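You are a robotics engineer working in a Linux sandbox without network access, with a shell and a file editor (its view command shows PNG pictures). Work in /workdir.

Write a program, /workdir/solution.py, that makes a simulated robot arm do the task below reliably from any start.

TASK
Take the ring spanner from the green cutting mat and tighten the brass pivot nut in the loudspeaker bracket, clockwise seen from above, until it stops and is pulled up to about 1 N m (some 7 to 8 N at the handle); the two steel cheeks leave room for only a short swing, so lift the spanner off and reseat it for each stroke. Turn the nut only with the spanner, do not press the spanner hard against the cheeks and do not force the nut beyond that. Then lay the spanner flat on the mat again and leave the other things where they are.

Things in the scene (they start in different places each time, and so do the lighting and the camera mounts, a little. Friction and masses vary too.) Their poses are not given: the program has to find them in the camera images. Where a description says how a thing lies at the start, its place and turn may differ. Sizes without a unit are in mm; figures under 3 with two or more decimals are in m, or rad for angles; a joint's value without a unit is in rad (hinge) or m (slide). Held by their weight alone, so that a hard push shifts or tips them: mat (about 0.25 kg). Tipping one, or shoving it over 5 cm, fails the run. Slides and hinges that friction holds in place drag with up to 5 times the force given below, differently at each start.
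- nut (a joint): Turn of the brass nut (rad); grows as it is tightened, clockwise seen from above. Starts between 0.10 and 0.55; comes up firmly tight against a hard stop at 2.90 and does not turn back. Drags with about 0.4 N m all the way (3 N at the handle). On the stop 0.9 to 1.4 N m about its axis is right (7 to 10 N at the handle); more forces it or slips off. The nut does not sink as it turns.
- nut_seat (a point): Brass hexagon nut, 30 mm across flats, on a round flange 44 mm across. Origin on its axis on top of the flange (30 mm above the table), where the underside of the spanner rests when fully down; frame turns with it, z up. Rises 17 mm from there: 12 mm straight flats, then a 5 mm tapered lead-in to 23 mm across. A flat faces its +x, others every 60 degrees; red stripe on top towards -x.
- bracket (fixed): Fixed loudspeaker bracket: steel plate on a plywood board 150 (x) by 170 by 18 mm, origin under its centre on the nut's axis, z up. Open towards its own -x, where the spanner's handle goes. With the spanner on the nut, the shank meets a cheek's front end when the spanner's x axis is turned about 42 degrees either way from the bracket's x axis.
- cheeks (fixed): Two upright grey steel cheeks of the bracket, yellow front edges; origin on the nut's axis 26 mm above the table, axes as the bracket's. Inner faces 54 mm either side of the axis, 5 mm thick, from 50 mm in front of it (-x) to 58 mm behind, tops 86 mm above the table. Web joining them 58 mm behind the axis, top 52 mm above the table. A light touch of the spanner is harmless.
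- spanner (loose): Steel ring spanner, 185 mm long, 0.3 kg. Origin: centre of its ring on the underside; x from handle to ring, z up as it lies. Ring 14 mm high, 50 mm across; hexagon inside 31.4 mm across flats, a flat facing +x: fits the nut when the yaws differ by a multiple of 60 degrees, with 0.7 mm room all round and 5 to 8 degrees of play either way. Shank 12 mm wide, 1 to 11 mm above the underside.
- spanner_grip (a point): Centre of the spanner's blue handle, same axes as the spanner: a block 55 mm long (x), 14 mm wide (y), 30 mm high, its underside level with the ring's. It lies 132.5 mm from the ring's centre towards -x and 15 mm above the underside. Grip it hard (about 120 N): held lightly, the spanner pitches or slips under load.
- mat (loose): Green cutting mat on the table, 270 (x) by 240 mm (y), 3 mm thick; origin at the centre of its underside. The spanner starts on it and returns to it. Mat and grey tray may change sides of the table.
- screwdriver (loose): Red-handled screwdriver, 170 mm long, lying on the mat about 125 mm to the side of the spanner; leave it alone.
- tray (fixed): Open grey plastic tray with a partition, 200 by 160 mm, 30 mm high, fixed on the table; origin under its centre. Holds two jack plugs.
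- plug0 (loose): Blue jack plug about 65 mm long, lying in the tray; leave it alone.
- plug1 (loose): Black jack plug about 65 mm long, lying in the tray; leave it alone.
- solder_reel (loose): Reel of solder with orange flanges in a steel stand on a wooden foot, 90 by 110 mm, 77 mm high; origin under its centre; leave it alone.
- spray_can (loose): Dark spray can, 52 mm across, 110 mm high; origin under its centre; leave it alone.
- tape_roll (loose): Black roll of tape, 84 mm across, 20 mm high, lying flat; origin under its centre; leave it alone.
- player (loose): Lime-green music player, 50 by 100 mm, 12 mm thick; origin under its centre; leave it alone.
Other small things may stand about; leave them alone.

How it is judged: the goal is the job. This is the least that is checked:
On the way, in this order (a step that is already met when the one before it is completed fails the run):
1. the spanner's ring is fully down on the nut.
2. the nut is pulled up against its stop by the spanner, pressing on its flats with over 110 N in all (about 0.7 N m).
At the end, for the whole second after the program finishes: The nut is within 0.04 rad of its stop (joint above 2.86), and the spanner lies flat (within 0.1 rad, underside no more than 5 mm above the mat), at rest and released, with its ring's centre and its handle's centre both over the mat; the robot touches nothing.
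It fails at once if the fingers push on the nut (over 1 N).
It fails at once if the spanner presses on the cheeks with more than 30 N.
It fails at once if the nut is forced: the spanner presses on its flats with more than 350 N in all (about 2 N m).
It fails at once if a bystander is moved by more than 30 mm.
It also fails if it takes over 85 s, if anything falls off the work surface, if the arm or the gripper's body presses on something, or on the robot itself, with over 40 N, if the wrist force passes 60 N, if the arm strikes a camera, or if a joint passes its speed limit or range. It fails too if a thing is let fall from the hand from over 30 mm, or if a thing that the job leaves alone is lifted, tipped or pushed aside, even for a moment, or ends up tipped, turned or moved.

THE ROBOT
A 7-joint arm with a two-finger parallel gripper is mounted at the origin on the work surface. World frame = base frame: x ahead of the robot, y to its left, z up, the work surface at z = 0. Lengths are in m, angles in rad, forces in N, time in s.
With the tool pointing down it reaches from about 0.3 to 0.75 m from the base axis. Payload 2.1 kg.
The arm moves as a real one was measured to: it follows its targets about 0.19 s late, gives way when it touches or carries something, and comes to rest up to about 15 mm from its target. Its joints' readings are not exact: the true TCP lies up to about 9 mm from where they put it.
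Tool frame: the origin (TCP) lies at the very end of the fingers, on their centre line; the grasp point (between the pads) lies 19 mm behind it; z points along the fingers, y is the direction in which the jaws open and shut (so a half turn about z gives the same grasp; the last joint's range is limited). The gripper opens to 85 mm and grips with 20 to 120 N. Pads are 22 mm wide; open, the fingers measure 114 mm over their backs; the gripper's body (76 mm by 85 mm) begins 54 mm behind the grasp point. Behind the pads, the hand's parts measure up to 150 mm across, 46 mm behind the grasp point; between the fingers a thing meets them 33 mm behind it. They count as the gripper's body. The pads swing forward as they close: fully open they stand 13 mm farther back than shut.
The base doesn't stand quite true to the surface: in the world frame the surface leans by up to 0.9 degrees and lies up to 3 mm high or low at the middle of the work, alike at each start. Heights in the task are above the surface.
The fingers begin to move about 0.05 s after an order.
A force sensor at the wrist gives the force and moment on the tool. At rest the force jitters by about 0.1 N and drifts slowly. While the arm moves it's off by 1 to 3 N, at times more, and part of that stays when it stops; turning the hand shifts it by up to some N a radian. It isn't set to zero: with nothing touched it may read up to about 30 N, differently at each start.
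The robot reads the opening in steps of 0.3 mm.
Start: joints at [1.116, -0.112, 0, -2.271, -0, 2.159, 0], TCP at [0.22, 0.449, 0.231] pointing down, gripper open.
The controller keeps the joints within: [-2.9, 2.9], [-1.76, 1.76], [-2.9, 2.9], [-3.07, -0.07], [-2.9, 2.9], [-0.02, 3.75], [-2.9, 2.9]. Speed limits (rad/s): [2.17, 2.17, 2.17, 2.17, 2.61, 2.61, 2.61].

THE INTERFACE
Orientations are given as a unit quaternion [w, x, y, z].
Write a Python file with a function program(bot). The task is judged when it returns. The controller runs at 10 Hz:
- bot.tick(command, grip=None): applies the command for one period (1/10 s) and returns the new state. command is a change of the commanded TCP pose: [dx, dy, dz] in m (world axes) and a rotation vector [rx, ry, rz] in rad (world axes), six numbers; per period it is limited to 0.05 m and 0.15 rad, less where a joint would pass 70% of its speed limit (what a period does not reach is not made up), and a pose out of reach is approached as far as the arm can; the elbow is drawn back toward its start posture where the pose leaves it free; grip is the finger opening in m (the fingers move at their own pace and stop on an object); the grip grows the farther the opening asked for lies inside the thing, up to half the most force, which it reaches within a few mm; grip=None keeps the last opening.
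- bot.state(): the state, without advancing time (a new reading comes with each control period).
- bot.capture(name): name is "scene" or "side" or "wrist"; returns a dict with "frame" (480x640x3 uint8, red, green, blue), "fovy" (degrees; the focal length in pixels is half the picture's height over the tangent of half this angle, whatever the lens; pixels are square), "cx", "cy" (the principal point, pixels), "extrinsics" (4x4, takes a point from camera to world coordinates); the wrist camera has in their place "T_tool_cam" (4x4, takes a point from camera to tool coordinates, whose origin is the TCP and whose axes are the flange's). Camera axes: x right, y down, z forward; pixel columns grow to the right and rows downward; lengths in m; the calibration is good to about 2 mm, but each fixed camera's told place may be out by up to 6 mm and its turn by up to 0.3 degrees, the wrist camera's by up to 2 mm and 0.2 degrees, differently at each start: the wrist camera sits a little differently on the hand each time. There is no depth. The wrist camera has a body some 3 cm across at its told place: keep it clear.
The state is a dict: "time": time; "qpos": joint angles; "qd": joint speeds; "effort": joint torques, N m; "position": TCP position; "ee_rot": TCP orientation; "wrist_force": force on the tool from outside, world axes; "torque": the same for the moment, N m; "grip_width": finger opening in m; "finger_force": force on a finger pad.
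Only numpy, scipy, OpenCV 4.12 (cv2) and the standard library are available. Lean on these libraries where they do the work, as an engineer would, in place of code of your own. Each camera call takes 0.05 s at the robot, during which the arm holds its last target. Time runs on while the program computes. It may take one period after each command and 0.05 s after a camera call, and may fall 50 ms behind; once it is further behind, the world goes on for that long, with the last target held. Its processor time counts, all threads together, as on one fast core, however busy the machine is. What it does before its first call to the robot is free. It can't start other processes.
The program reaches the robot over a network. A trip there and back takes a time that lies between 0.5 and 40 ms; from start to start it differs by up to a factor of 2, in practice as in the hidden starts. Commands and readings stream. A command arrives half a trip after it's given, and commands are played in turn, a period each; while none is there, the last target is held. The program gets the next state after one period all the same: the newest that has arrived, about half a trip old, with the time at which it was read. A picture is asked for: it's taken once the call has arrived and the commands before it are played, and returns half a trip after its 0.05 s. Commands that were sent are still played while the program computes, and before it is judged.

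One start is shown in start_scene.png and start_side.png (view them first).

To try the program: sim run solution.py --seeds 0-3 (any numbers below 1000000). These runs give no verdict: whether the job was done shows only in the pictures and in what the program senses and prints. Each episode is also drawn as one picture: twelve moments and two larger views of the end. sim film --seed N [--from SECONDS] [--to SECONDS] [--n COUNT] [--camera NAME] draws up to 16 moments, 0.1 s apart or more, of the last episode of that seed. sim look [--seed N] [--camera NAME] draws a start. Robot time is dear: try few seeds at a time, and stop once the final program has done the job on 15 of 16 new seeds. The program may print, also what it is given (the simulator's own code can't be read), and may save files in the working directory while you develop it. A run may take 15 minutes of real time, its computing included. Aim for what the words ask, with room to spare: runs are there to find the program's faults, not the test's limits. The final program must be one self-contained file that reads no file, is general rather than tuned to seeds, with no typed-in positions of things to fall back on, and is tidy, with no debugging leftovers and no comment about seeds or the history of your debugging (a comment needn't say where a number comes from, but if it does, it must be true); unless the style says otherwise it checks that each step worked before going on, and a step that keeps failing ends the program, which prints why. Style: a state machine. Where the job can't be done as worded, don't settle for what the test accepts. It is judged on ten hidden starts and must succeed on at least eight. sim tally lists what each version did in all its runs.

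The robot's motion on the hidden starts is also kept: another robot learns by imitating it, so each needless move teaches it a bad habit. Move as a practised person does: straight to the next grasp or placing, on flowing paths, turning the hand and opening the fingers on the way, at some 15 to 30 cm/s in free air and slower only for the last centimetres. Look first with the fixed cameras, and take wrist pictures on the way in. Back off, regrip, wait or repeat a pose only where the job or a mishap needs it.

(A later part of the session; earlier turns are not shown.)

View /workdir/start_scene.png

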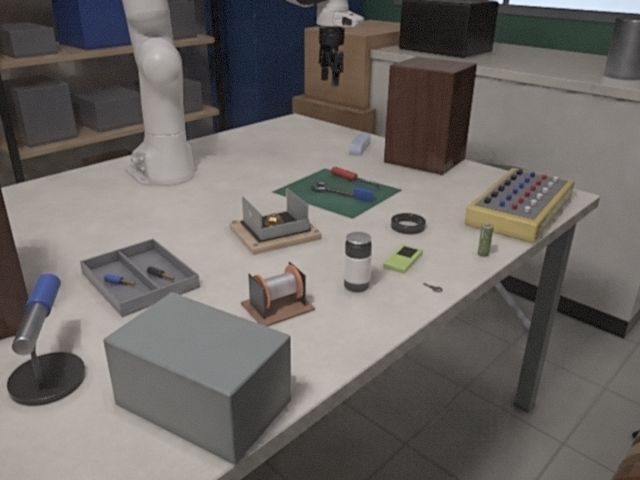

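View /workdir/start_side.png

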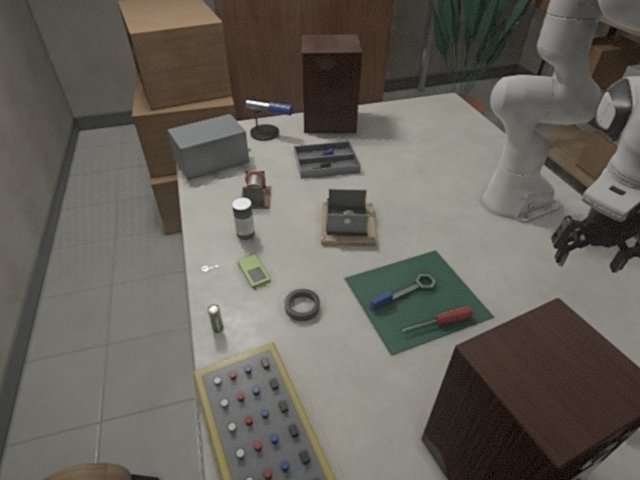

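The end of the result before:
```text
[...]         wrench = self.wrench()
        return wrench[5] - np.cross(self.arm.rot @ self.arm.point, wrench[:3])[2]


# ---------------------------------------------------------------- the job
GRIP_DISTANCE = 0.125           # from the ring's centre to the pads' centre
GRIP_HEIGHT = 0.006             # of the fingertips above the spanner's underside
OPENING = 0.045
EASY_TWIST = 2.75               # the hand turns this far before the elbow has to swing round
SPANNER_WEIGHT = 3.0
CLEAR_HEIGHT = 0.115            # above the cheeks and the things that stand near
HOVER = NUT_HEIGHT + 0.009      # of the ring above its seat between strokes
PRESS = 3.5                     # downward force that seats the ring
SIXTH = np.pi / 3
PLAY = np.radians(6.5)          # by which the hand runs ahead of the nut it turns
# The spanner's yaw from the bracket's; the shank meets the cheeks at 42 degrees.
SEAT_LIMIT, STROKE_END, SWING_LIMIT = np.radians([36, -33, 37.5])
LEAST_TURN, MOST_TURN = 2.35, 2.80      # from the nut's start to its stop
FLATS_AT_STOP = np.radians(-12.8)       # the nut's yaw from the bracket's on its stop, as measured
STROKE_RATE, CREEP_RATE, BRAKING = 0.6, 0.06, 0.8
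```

```bash
cd /workdir && sim tally --help 2>&1 | head; sim --help 2>&1 | head -30; ls -t pics | head -30; python3 - <<'E'
import cv2,glob,numpy as np
fs=[sorted(glob.glob(f'pics/film_*_{s}.png'))[-1] for s in range(300,316)]
print(fs)
ims=[]
for s,f in zip(range(300,316),fs):
    im=cv2.imread(f)[675:,:600]; im=cv2.resize(im,(400,300)); cv2.putText(im,str(s),(5,40),0,1,(0,0,255),2); ims.append(im)
cv2.imwrite('m_end.png',np.vstack([np.hstack(ims[i:i+4]) for i in range(0,16,4)]))
E
```

View /workdir/m_end.png

```text
usage: sim tally [-h] [program]

positional arguments:
  program

options:
  -h, --help  show this help message and exit
usage: sim [-h] {run,look,film,tally} ...

positional arguments:
  {run,look,film,tally}

options:
  -h, --help            show this help message and exit
film_86_315.png
film_86_314.png
film_86_313.png
film_86_312.png
film_86_311.png
film_86_310.png
film_86_309.png
film_86_308.png
film_78_307.png
film_78_306.png
film_78_305.png
film_78_304.png
film_78_303.png
film_78_302.png
film_78_301.png
film_78_300.png
film_70_206.png
film_70_124.png
film_70_5.png
film_67_206.png
film_66_207.png
film_66_206.png
film_66_205.png
film_66_204.png
film_66_203.png
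film_66_202.png
film_66_201.png
film_66_200.png
film_58_124.png
film_58_105.png
['pics/film_78_300.png', 'pics/film_78_301.png', 'pics/film_78_302.png', 'pics/film_78_303.png', 'pics/film_78_304.png', 'pics/film_78_305.png', 'pics/film_78_306.png', 'pics/film_78_307.png', 'pics/film_86_308.png', 'pics/film_86_309.png', 'pics/film_86_310.png', 'pics/film_86_311.png', 'pics/film_86_312.png', 'pics/film_86_313.png', 'pics/film_86_314.png', 'pics/film_86_315.png']
```

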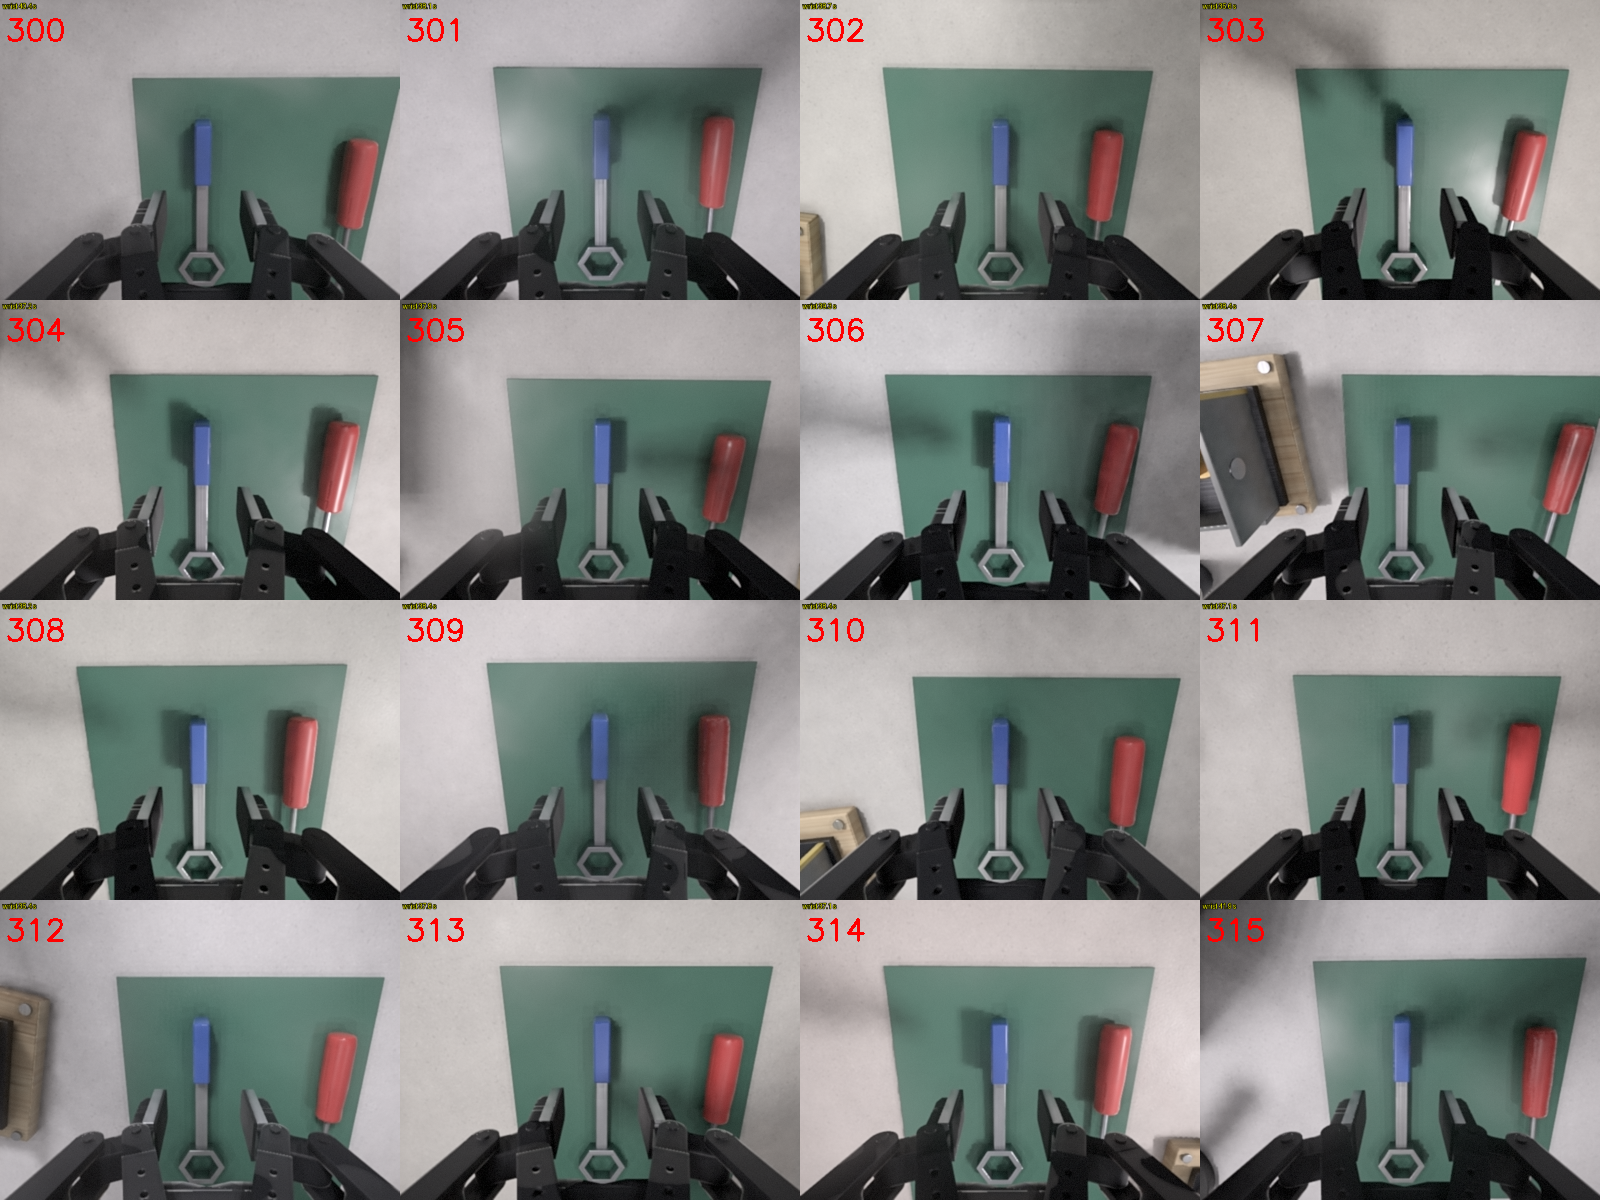

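```bash
cd /workdir && sim film --help; time sim film --seed 308 --n 2 --camera side; python3 -c "
import cv2,glob,os
f=max(glob.glob('pics/*.png'),key=os.path.getmtime);print(f,cv2.imread(f).shape)"
```

```text
usage: sim film [-h] [--seed SEED] [--from START] [--to STOP] [--n N]
                [--camera CAMERA]

options:
  -h, --help       show this help message and exit
  --seed SEED
  --from START
  --to STOP
  --n N
  --camera CAMERA
picture: /workdir/pics/part_0_308.png
pics/part_0_308.png (450, 1200, 3)

real	0m1.408s
user	0m0.054s
sys	0m0.013s
```

```bash
cd /workdir && mkdir -p se && for s in $(seq 300 315); do for c in side scene; do f=$(sim film --seed $s --n 2 --camera $c | awk '{print $2}'); cp $f se/${c}_$s.png; done; done; python3 - <<'E'
import cv2,numpy as np
for c in ('side','scene'):
    ims=[]
    for s in range(300,316):
        im=cv2.imread(f'se/{c}_{s}.png').astype(np.float32)
        a,b=im[:,:600],im[:,600:]
        d=np.abs(cv2.GaussianBlur(a-b,(0,0),0.7))
        o=np.clip(0.25*a+d*6,0,255).astype(np.uint8)
        cv2.putText(o,str(s),(5,60),0,1,(0,0,255),2); ims.append(o)
    for k in (0,1):
        cv2.imwrite(f'se/d_{c}{k}.png',np.vstack([np.hstack(ims[8*k+i:8*k+i+3]+([np.zeros_like(o)] if i==6 else []))[:, :1800] if i<6 else np.hstack(ims[8*k+6:8*k+8]+[np.zeros_like(o)]) for i in (0,3,6)]))
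E
```

View /workdir/se/d_side1.png

View /workdir/se/d_side0.png

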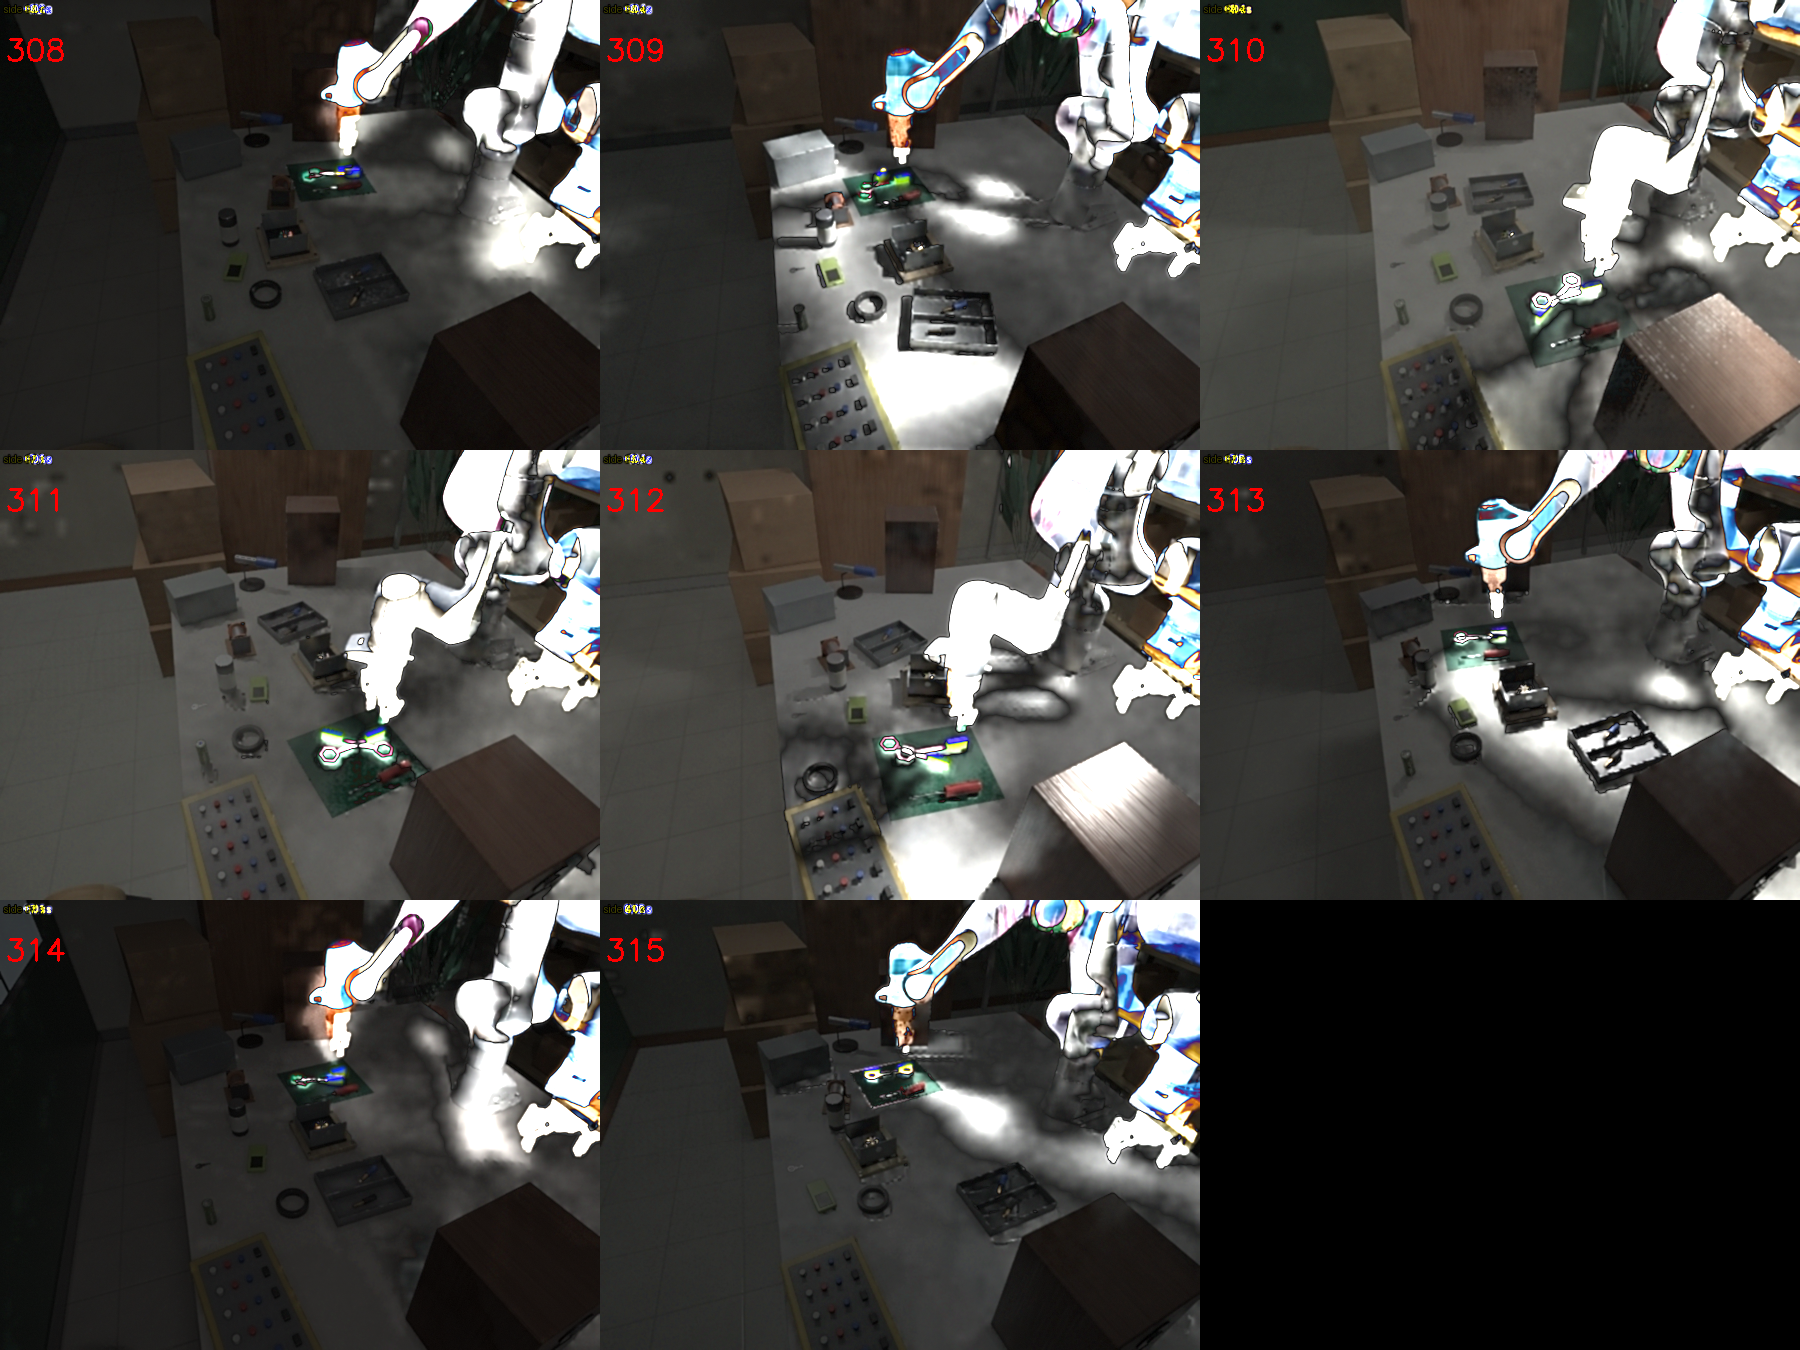

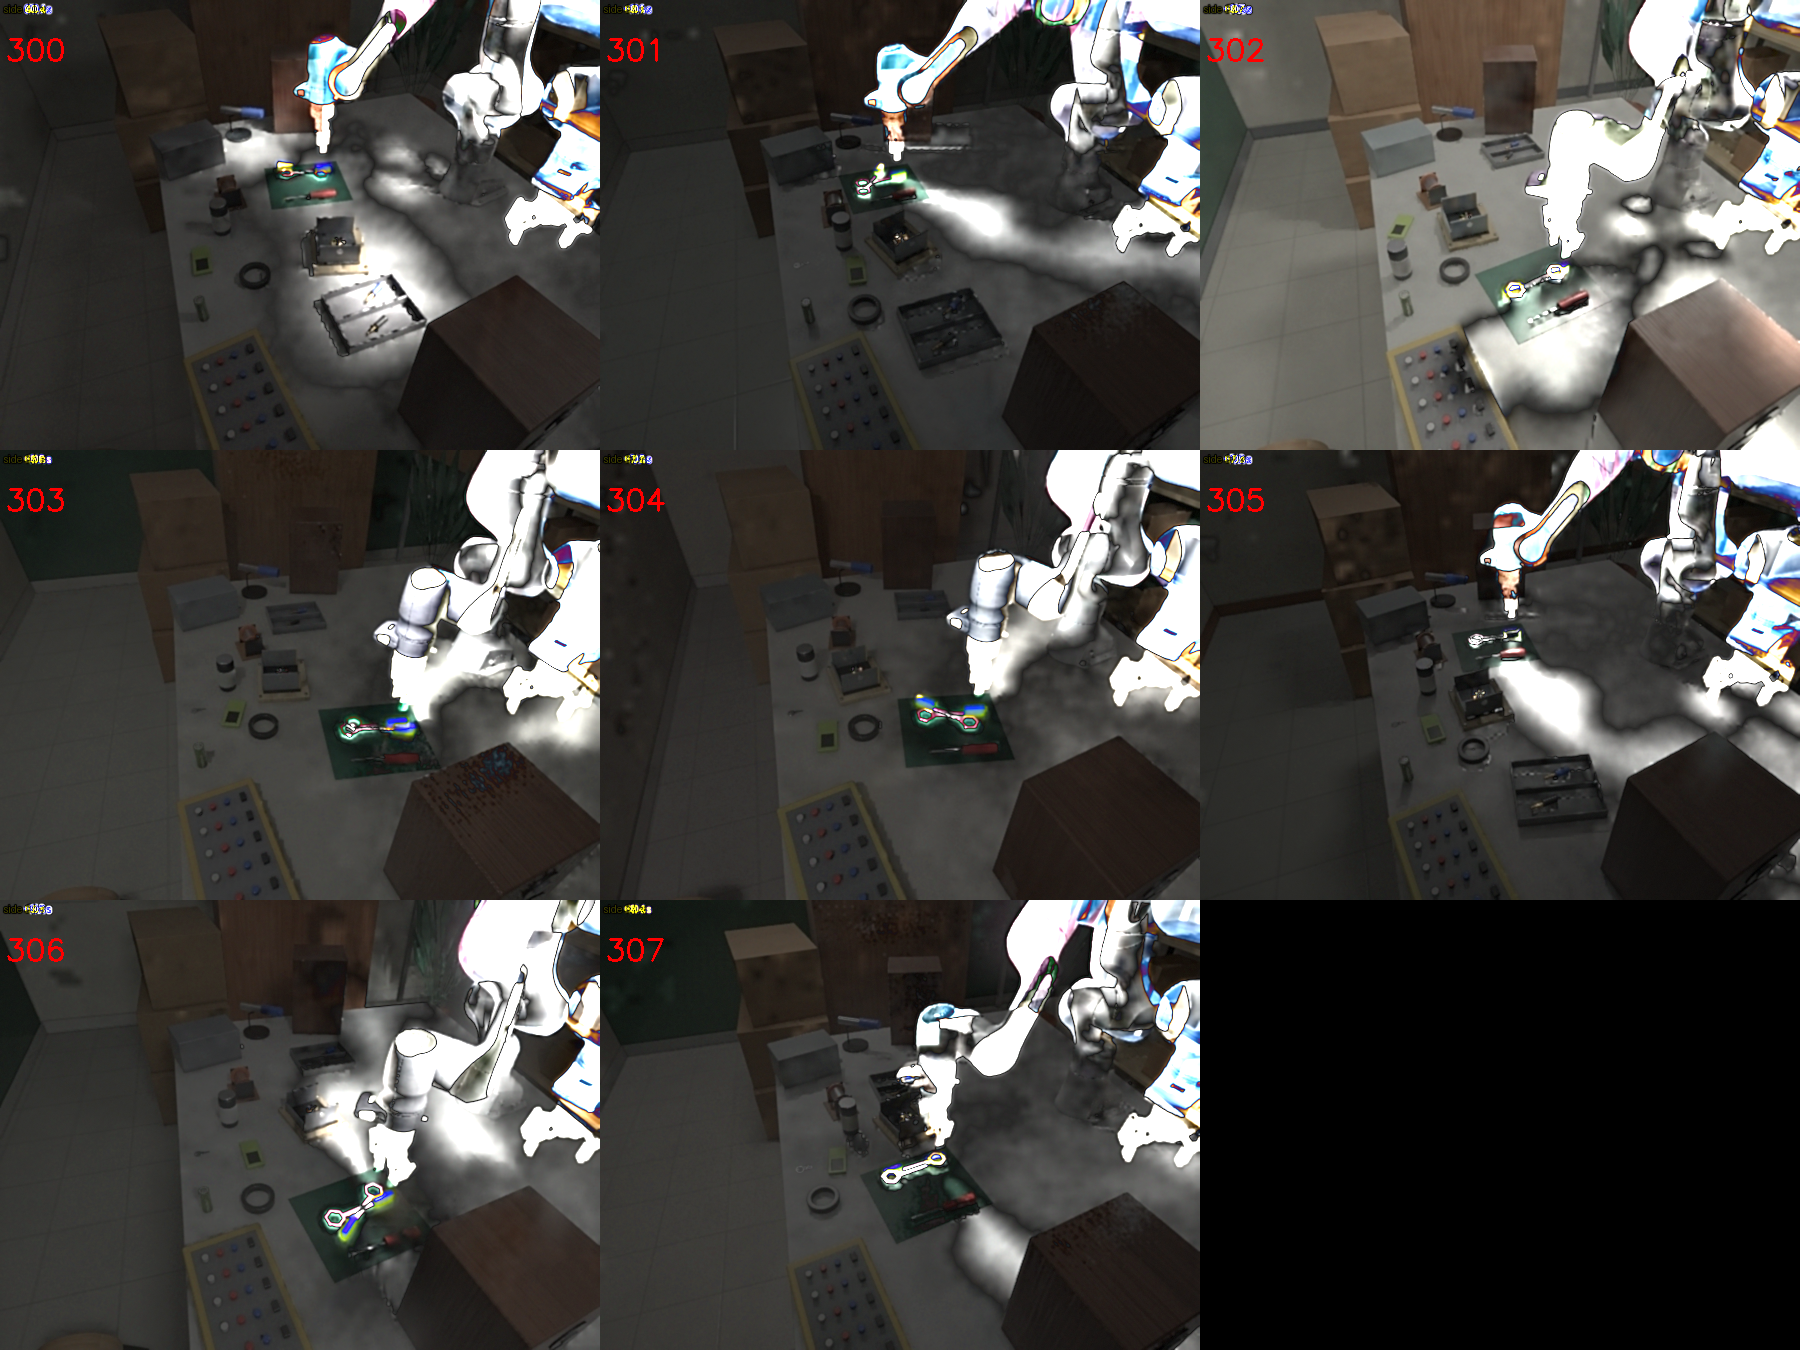

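```bash
cd /workdir && sim film --seed 315 --from 4 --to 10 --n 16 --camera wrist; cat dev.py; grep -n '#DEV' with_prints.py
```

```text
picture: /workdir/pics/part_33_315.png
import sys;sys.path.insert(0,'/workdir')
import numpy as np, with_prints as solution
from rec import Rec
np.set_printoptions(precision=4,suppress=True,linewidth=200)
def program(bot):
    bot=Rec(bot)
    try: solution.program(bot)
    finally: bot.save()
300:    print('spannerfits', [round(float(f[1]), 2) for f in fits])  #DEV
329:    print('bracket', [round(f[0], 2) for f in fits], pose)  #DEV
341:    print('nutfits', np.round(merits, 2), np.degrees([wrap(f[3] - bracket[3], np.pi / 3) for f in fits]).round(1))  #DEV
548:                self.bot.tag = state.__name__; self.bot.arm = self.arm  #DEV
582:        print('spanner', pose[:4], round(fit, 2))  #DEV
610:        print('survey', self.mat[:4], self.spanner[:4], 'twist', round(self.spanner[3] - bearing, 2))  #DEV
644:        print('held', (guess[:3] - arm.tcp) @ arm.rot * 1e3, (seen[:3] - arm.tcp) @ arm.rot * 1e3, round(fit, 2))  #DEV
665:        print('bracket', bracket[:4], round(fit, 2), 'nut', nut[:4], round(nut_fit, 2))  #DEV
683:        print('second look', (bracket - self.bracket)[:4] * 1e3, (bracket[:3] - self.seat) * 1e3, round(fit, 2))  #DEV
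711:                print('seated', (self.arm.place()[:3] - self.seat) * 1e3, len(heights))  #DEV
714:        print('stuck', heights[-1] * 1e3)  #DEV
780:        print('stroke', stalled, 'to_go', round(self.to_go, 3), 'yaw', np.degrees(arm.place()[3] - self.bracket[3]).round(1), 'drag', round(np.median(self.drags[-8:] or [0]), 2), 'last', np.round(torques, 2).tolist(), np.degrees(np.array(yaws[-12:]) - self.bracket[3]).round(1) if stalled else 0, 'max', round(max(torques), 2))  #DEV
818:                print('down', (arm.place()[2] - self.mat_height) * 1e3)  #DEV
```

View /workdir/pics/part_33_315.png

```bash
cd /workdir && cat rec.py; sim run dev.py --seeds 315 2>&1 | cut -c1-220; ls -t | head -5
```

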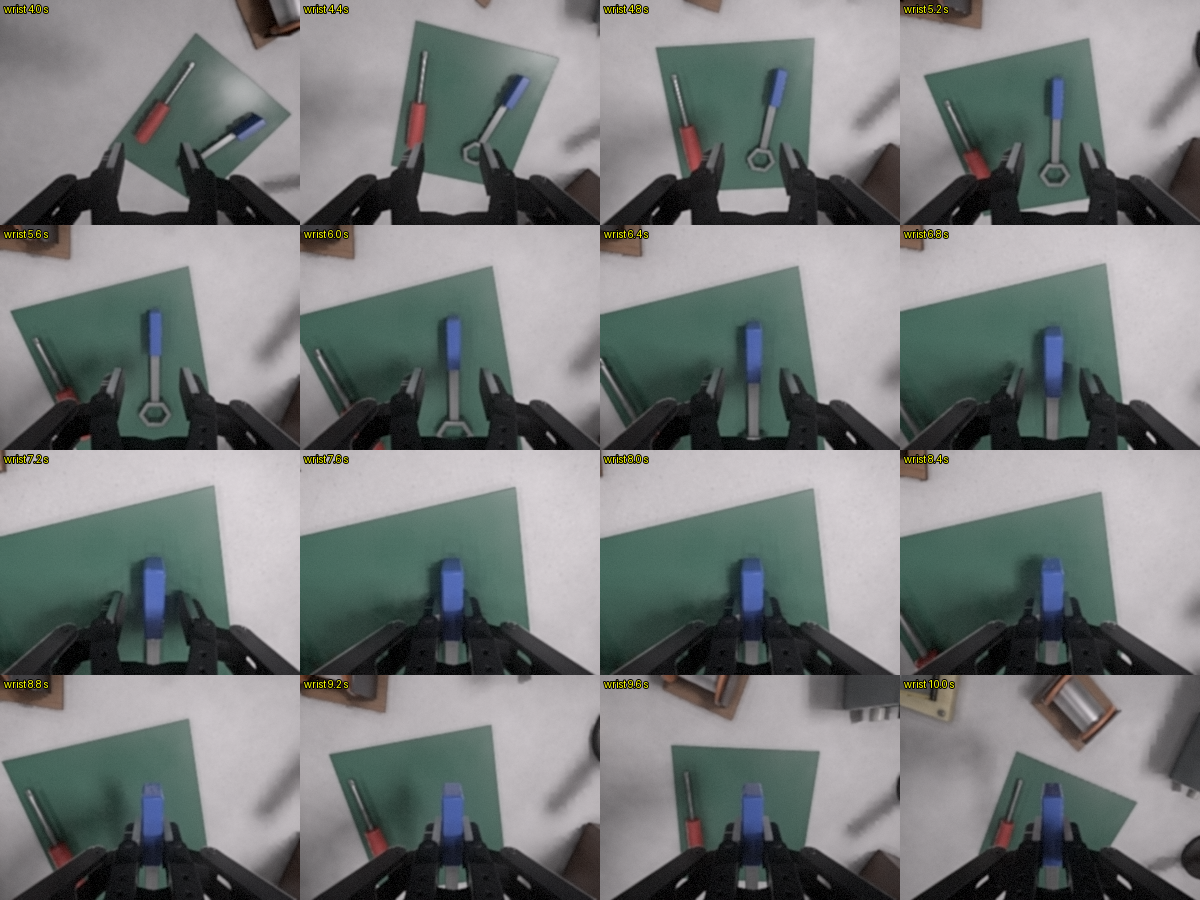

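```text
import pickle,time,os,numpy as np
class Rec:
    def __init__(s,bot): s.b=bot;s.log=[];s.pics=[];s.arm=None;s.tag=''
    def state(s): return s.b.state()
    def tick(s,c,grip=None):
        o=s.b.tick(c,grip);a=s.arm
        s.log.append(dict(o,cmd=np.array(c),grip=grip,tag=s.tag,exp=a.expected if a else None,wanted=a.wanted if a else None));return o
    def capture(s,n):
        a=s.b.state();c=s.b.capture(n);s.pics.append((n,a,c,s.b.state(),len(s.log),s.tag));return c
    def save(s,name=None):
        name=name or 'r%d_%d'%(time.time()%1e6,np.random.default_rng().integers(1000))
        pickle.dump((s.log,s.pics),open(f'/workdir/d/{name}.pkl','wb'));print('saved',name)
seed 315: ran (41.97 s, 0.37 s of it while the program computed)
  peaks (forces smoothed over 0.04 s; joint_speed as a share of its limit): {'wrist_N': 6.06, 'joint_speed': 0.48}
  printed:
    spannerfits [0.59, 0.34]
    bracket [np.float64(0.59), np.float64(0.11), np.float64(0.19)] [ 0.6703  0.0286  0.0291  0.1664  0.0019 -0.0118]
    survey [ 0.5053 -0.3132  0.003   0.092 ] [ 0.4365 -0.3488 -0.0007 -3.2686] twist -2.69
    spanner [ 0.437  -0.3555  0.0012 -3.2551] 0.97
    spanner [ 0.4365 -0.3549 -0.0005 -3.2543] 0.92
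    held [125.14    -0.1753   7.7935] [124.942   -0.0284   7.7821] 0.66
    nutfits [0.69 0.7  0.71 0.72 0.71 0.67] [  6.1  17.1  22.6  26.1 -27.6 -12.2]
    bracket [0.6698 0.0273 0.0314 0.1679] 0.73 nut [0.6704 0.0269 0.0314 0.6171] 0.74
    second look [-0.4348 -1.1417 -0.0016 -0.0492] [-1.0486 -0.8135 -0.0161] 0.72
    seated [ 1.8952  0.0809 -1.5875] 10
    stroke False to_go 1.853 yaw -33.1 drag 1.01 last [-0.06, -0.03, -0.02, 0.0, 0.09, 0.19, 0.41, 1.16, 1.09, 1.09, 1.06, 1.03, 0.98, 1.03, 1.06, 1.01, 1.05, 0.99, 1.08, 0.99, 0.99, 1.02, 0.98] 0 max 1.16
    seated [-0.0683  1.0082  0.5176] 7
    stroke False to_go 0.808 yaw -33.0 drag 1.04 last [-0.01, 0.01, 0.01, 0.15, 0.11, 0.38, 1.08, 0.92, 1.08, 1.08, 1.05, 1.11, 1.03, 0.98, 1.06, 1.19, 1.02, 1.11, 1.04, 1.17, 1.05, 0.98, 0.99, 1.05, 0.97] 0 max 1.19
    seated [-0.147   0.2071 -0.0746] 8
    stroke True to_go -0.006 yaw -19.7 drag 1.0 last [-0.03, -0.04, 0.02, 0.05, 0.04, 0.44, 1.13, 1.03, 1.06, 1.05, 0.99, 0.96, 1.01, 1.04, 1.05, 1.05, 1.0, 0.94, 0.98, 0.96, 0.92, 0.99, 0.97, 0.99, 1.01, 0.97, 0.97, 1.0
    Nut pulled up to 1.26 N m (peak 1.30), -0.006 rad from where its stop was reckoned.
    down 2.312012306630303
    spanner [ 0.5765 -0.3543  0.0027  0.0975] 0.86
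    The spanner lies on the mat.
    saved r236683_823
seed 315 drawn, picture: /workdir/pics/film_87_315.png
1 run
pics
d
se
m_end.png
f1.txt
```

```bash
cd /workdir && sim tally | tail -2; python3 - <<'E'
import pickle,numpy as np
from scipy.spatial.transform import Rotation as R
np.set_printoptions(precision=1,suppress=True,linewidth=200)
log,pics=pickle.load(open('d/r236683_823.pkl','rb'))
def show(sel):
    f0=None
    for o in sel:
        f=np.array(o['wrist_force']); 
        if f0 is None:f0=f; r0=R.from_quat(o['ee_rot'],scalar_first=True)
        print(round(o['time'],1),o['tag'],np.array(o['position'])*1e3,(R.from_quat(o['ee_rot'],scalar_first=True)*r0.inv()).as_rotvec()*1e3,f-f0,round(o['grip_width']*1e3,1),round(o['finger_force']),round(o['qpos'][6],2))
show([o for o in log if 6.6<o['time']<8.7]);print()
show([o for o in log if 38.6<o['time']<41.4])
E
for t in "6.5 9" "9 38" "38 41.9"; do set -- $t; f=$(sim film --seed 315 --from $1 --to $2 --n 2 --camera side| awk '{print $2}'); cp $f se/t_$1.png; done
python3 - <<'E'
import cv2,numpy as np
o=[]
for t in ('6.5','9','38'):
    im=cv2.imread(f'/workdir/se/t_{t}.png').astype(np.float32);a,b=im[:,:600],im[:,600:]
    o.append(cv2.resize(np.clip(.25*a+6*np.abs(a-b),0,255)[120:240,220:380],None,fx=3.5,fy=3.5))
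cv2.imwrite('/workdir/se/t.png',np.hstack(o))
E
```

View /workdir/se/t.png

```text
version 8, dev.py: 5 runs, on seeds 5,124,206,315; peak wrist force 8 N, highest fall 0 mm, largest shift of a thing to be left alone 3 mm
version 9, solution.py as it stands: 16 runs, on seeds 300-315; peak wrist force 10 N, highest fall 0 mm, largest shift of a thing to be left alone 3 mm
6.7 reach [ 560.4 -375.4   47. ] [0. 0. 0.] [0. 0. 0.] 44.9 0 2.59
6.8 reach [ 560.3 -375.    39.7] [0.6 0.2 1.6] [ 0.3 -0.2  0.1] 44.9 0 2.59
6.9 reach [ 560.5 -373.9   31.7] [ 3.9 -1.2  1.6] [ 0.5 -0.   0.3] 44.9 0 2.59
7.0 reach [ 560.5 -373.    24.2] [ 7.6 -3.1  0.9] [-0.1 -0.2  0.1] 44.9 0 2.59
7.1 reach [ 560.4 -372.7   18.1] [10.2 -5.  -0.2] [ 0.4 -0.7 -0.3] 44.9 0 2.59
7.2 reach [ 560.2 -372.8   13.9] [10.9 -6.2 -1.1] [ 0.5 -0.3 -0.2] 44.9 0 2.59
7.3 reach [ 560.  -373.3   11.2] [ 8.6 -5.2 -2.6] [ 0.4  0.  -0.4] 44.9 0 2.59
7.4 grasp [ 559.7 -374.6    9.8] [ 2.6 -1.4 -3.8] [-0.2 -0.5 -0.3] 40.4 0 2.6
7.5 grasp [ 559.4 -375.8    9.2] [-2.8  2.4 -3.4] [ 0.3 -0.4 -0.4] 30.0 0 2.61
7.6 grasp [ 559.4 -376.2    8.9] [-5.4  3.9 -2.7] [ 0.5 -0.3 -0.1] 25.2 0 2.61
7.7 grasp [ 560.9 -375.4    9.4] [-5.5  1.7 -0.8] [ 1.   0.5 -0.9] 12.9 61 2.61
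7.8 grasp [ 561.3 -374.9    9.3] [-2.8 -0.3 -1.5] [-1.1  0.3  4.1] 12.9 62 2.61
7.9 carry [ 561.6 -375.4    9.3] [ 4.3 -5.8 -6. ] [ 0.1 -0.   2.8] 12.9 62 2.61
8.0 carry [ 561.8 -375.9   10.1] [ 5.9 -8.4 -7.8] [-0.8 -0.1 -0.3] 12.9 61 2.61
8.1 carry [ 562.6 -376.4   12.3] [  4.  -10.5  -6.4] [ 0.4 -0.1 -3.9] 12.9 61 2.61
8.2 carry [ 562.5 -376.7   16.4] [ 0.2 -7.   1.1] [ 0.6 -0.2 -4.6] 12.9 61 2.61
8.3 carry [ 562.1 -377.3   24.5] [-2.8 -3.   4.7] [ 0.2 -0.2 -4.6] 12.9 61 2.62
8.4 carry [ 562.4 -377.5   37.2] [-3.5 -1.8  1.2] [-0.7  0.7 -4.5] 12.9 61 2.62
8.5 carry [ 563.  -377.3   53.5] [-3.1 -3.1 -2.7] [ 1.  -0.4 -4.3] 12.9 61 2.63
8.6 carry [ 563.4 -377.1   71.2] [-2.9 -5.  -4.1] [-0.   0.  -3.2] 12.9 61 2.63

38.6 put_back [ 452.3 -371.4   19.1] [0. 0. 0.] [0. 0. 0.] 12.9 61 -0.86
38.7 put_back [ 452.7 -370.8   16.8] [ 0.9 -1.1 -0.1] [-0.2  0.3  0.3] 12.9 61 -0.86
38.8 put_back [ 452.8 -370.4   14.3] [ 1.6 -1.7 -0.3] [-0.  -0.1 -0.1] 12.9 61 -0.86
38.9 put_back [ 452.5 -370.4   11.7] [ 1.9 -1.9 -0.9] [-0.4  0.1  0.9] 12.9 61 -0.86
39.0 put_back [ 453.3 -371.2   10.7] [-0.8 -5.4 -1.3] [-0.1  0.3  2.9] 12.9 61 -0.86
39.1 release [ 453.5 -371.9   10.6] [-3.4 -6.4 -0.3] [ 0.  -0.1  3.4] 17.8 0 -0.85
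39.2 release [ 452.9 -372.5   10.6] [-7.2 -2.   2.1] [-0.1 -0.1  3.5] 24.9 0 -0.85
39.3 release [ 451.9 -372.4   10.6] [-9.1  3.6  3.7] [-0.4  0.3  3.6] 39.4 0 -0.84
39.4 release [ 451.9 -372.3   10.7] [-9.5  5.3  4.3] [-0.1 -0.2  2.9] 44.9 0 -0.84
39.5 release [ 452.6 -372.2   11.3] [-8.6  4.1  4.2] [0.2 0.4 3.1] 44.9 0 -0.84
39.6 release [ 452.9 -372.2   13.5] [-6.5  2.4  3. ] [0.  0.1 2.6] 44.9 0 -0.84
39.7 release [ 452.7 -372.7   19.1] [-4.6  1.9  1.4] [0.2 0.2 2.3] 44.9 0 -0.84
39.8 release [ 452.6 -373.5   28.8] [-5.3  3.2  1.6] [ 0.2 -0.9  2.3] 44.9 0 -0.83
39.9 release [ 453.2 -373.8   41.9] [-6.6  3.7  2.5] [0.2 0.3 2.4] 44.9 0 -0.83
40.0 release [ 453.8 -373.7   56.8] [-7.5  2.9  2.7] [-0.3 -0.5  1.9] 44.9 0 -0.82
40.1 release [ 454.1 -373.4   71.4] [-7.8  1.6  2.3] [ 0.3 -0.3  3.5] 44.9 0 -0.82
40.2 release [ 453.8 -373.2   84.1] [-7.9  0.6  1.7] [ 0.2 -0.3  4.3] 44.9 0 -0.82
40.3 release [ 453.1 -373.1   93.8] [-8.1  0.3  0.9] [0.4 0.2 4.5] 44.9 0 -0.81
40.4 release [ 452.4 -373.2   99.9] [-8.4  0.3  0.2] [0.5 0.2 3.7] 44.9 0 -0.81
40.5 release [ 452.5 -373.7  102. ] [-9.6 -1.2 -0.6] [ 0.4 -0.1  3.8] 44.9 0 -0.81
40.6 release [ 452.2 -373.4  101.6] [-8.7 -0.8 -1.4] [0.1 0.  3.2] 44.9 0 -0.81
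[ WARN:0@0.161] global loadsave.cpp:1063 imwrite_ Unsupported depth image for selected encoder is fallbacked to CV_8U.
```

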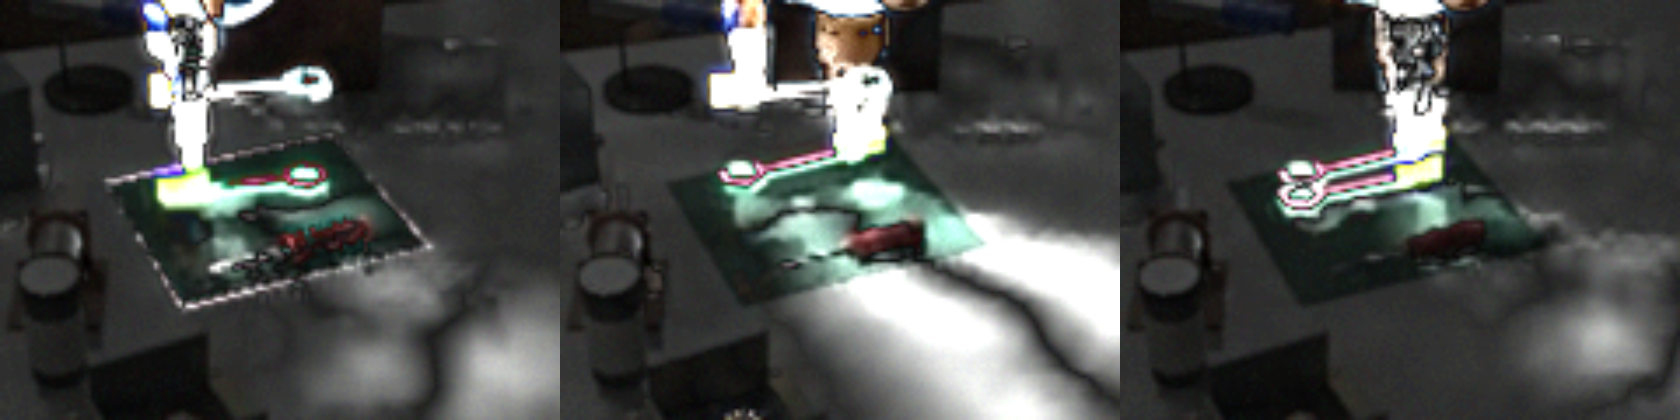

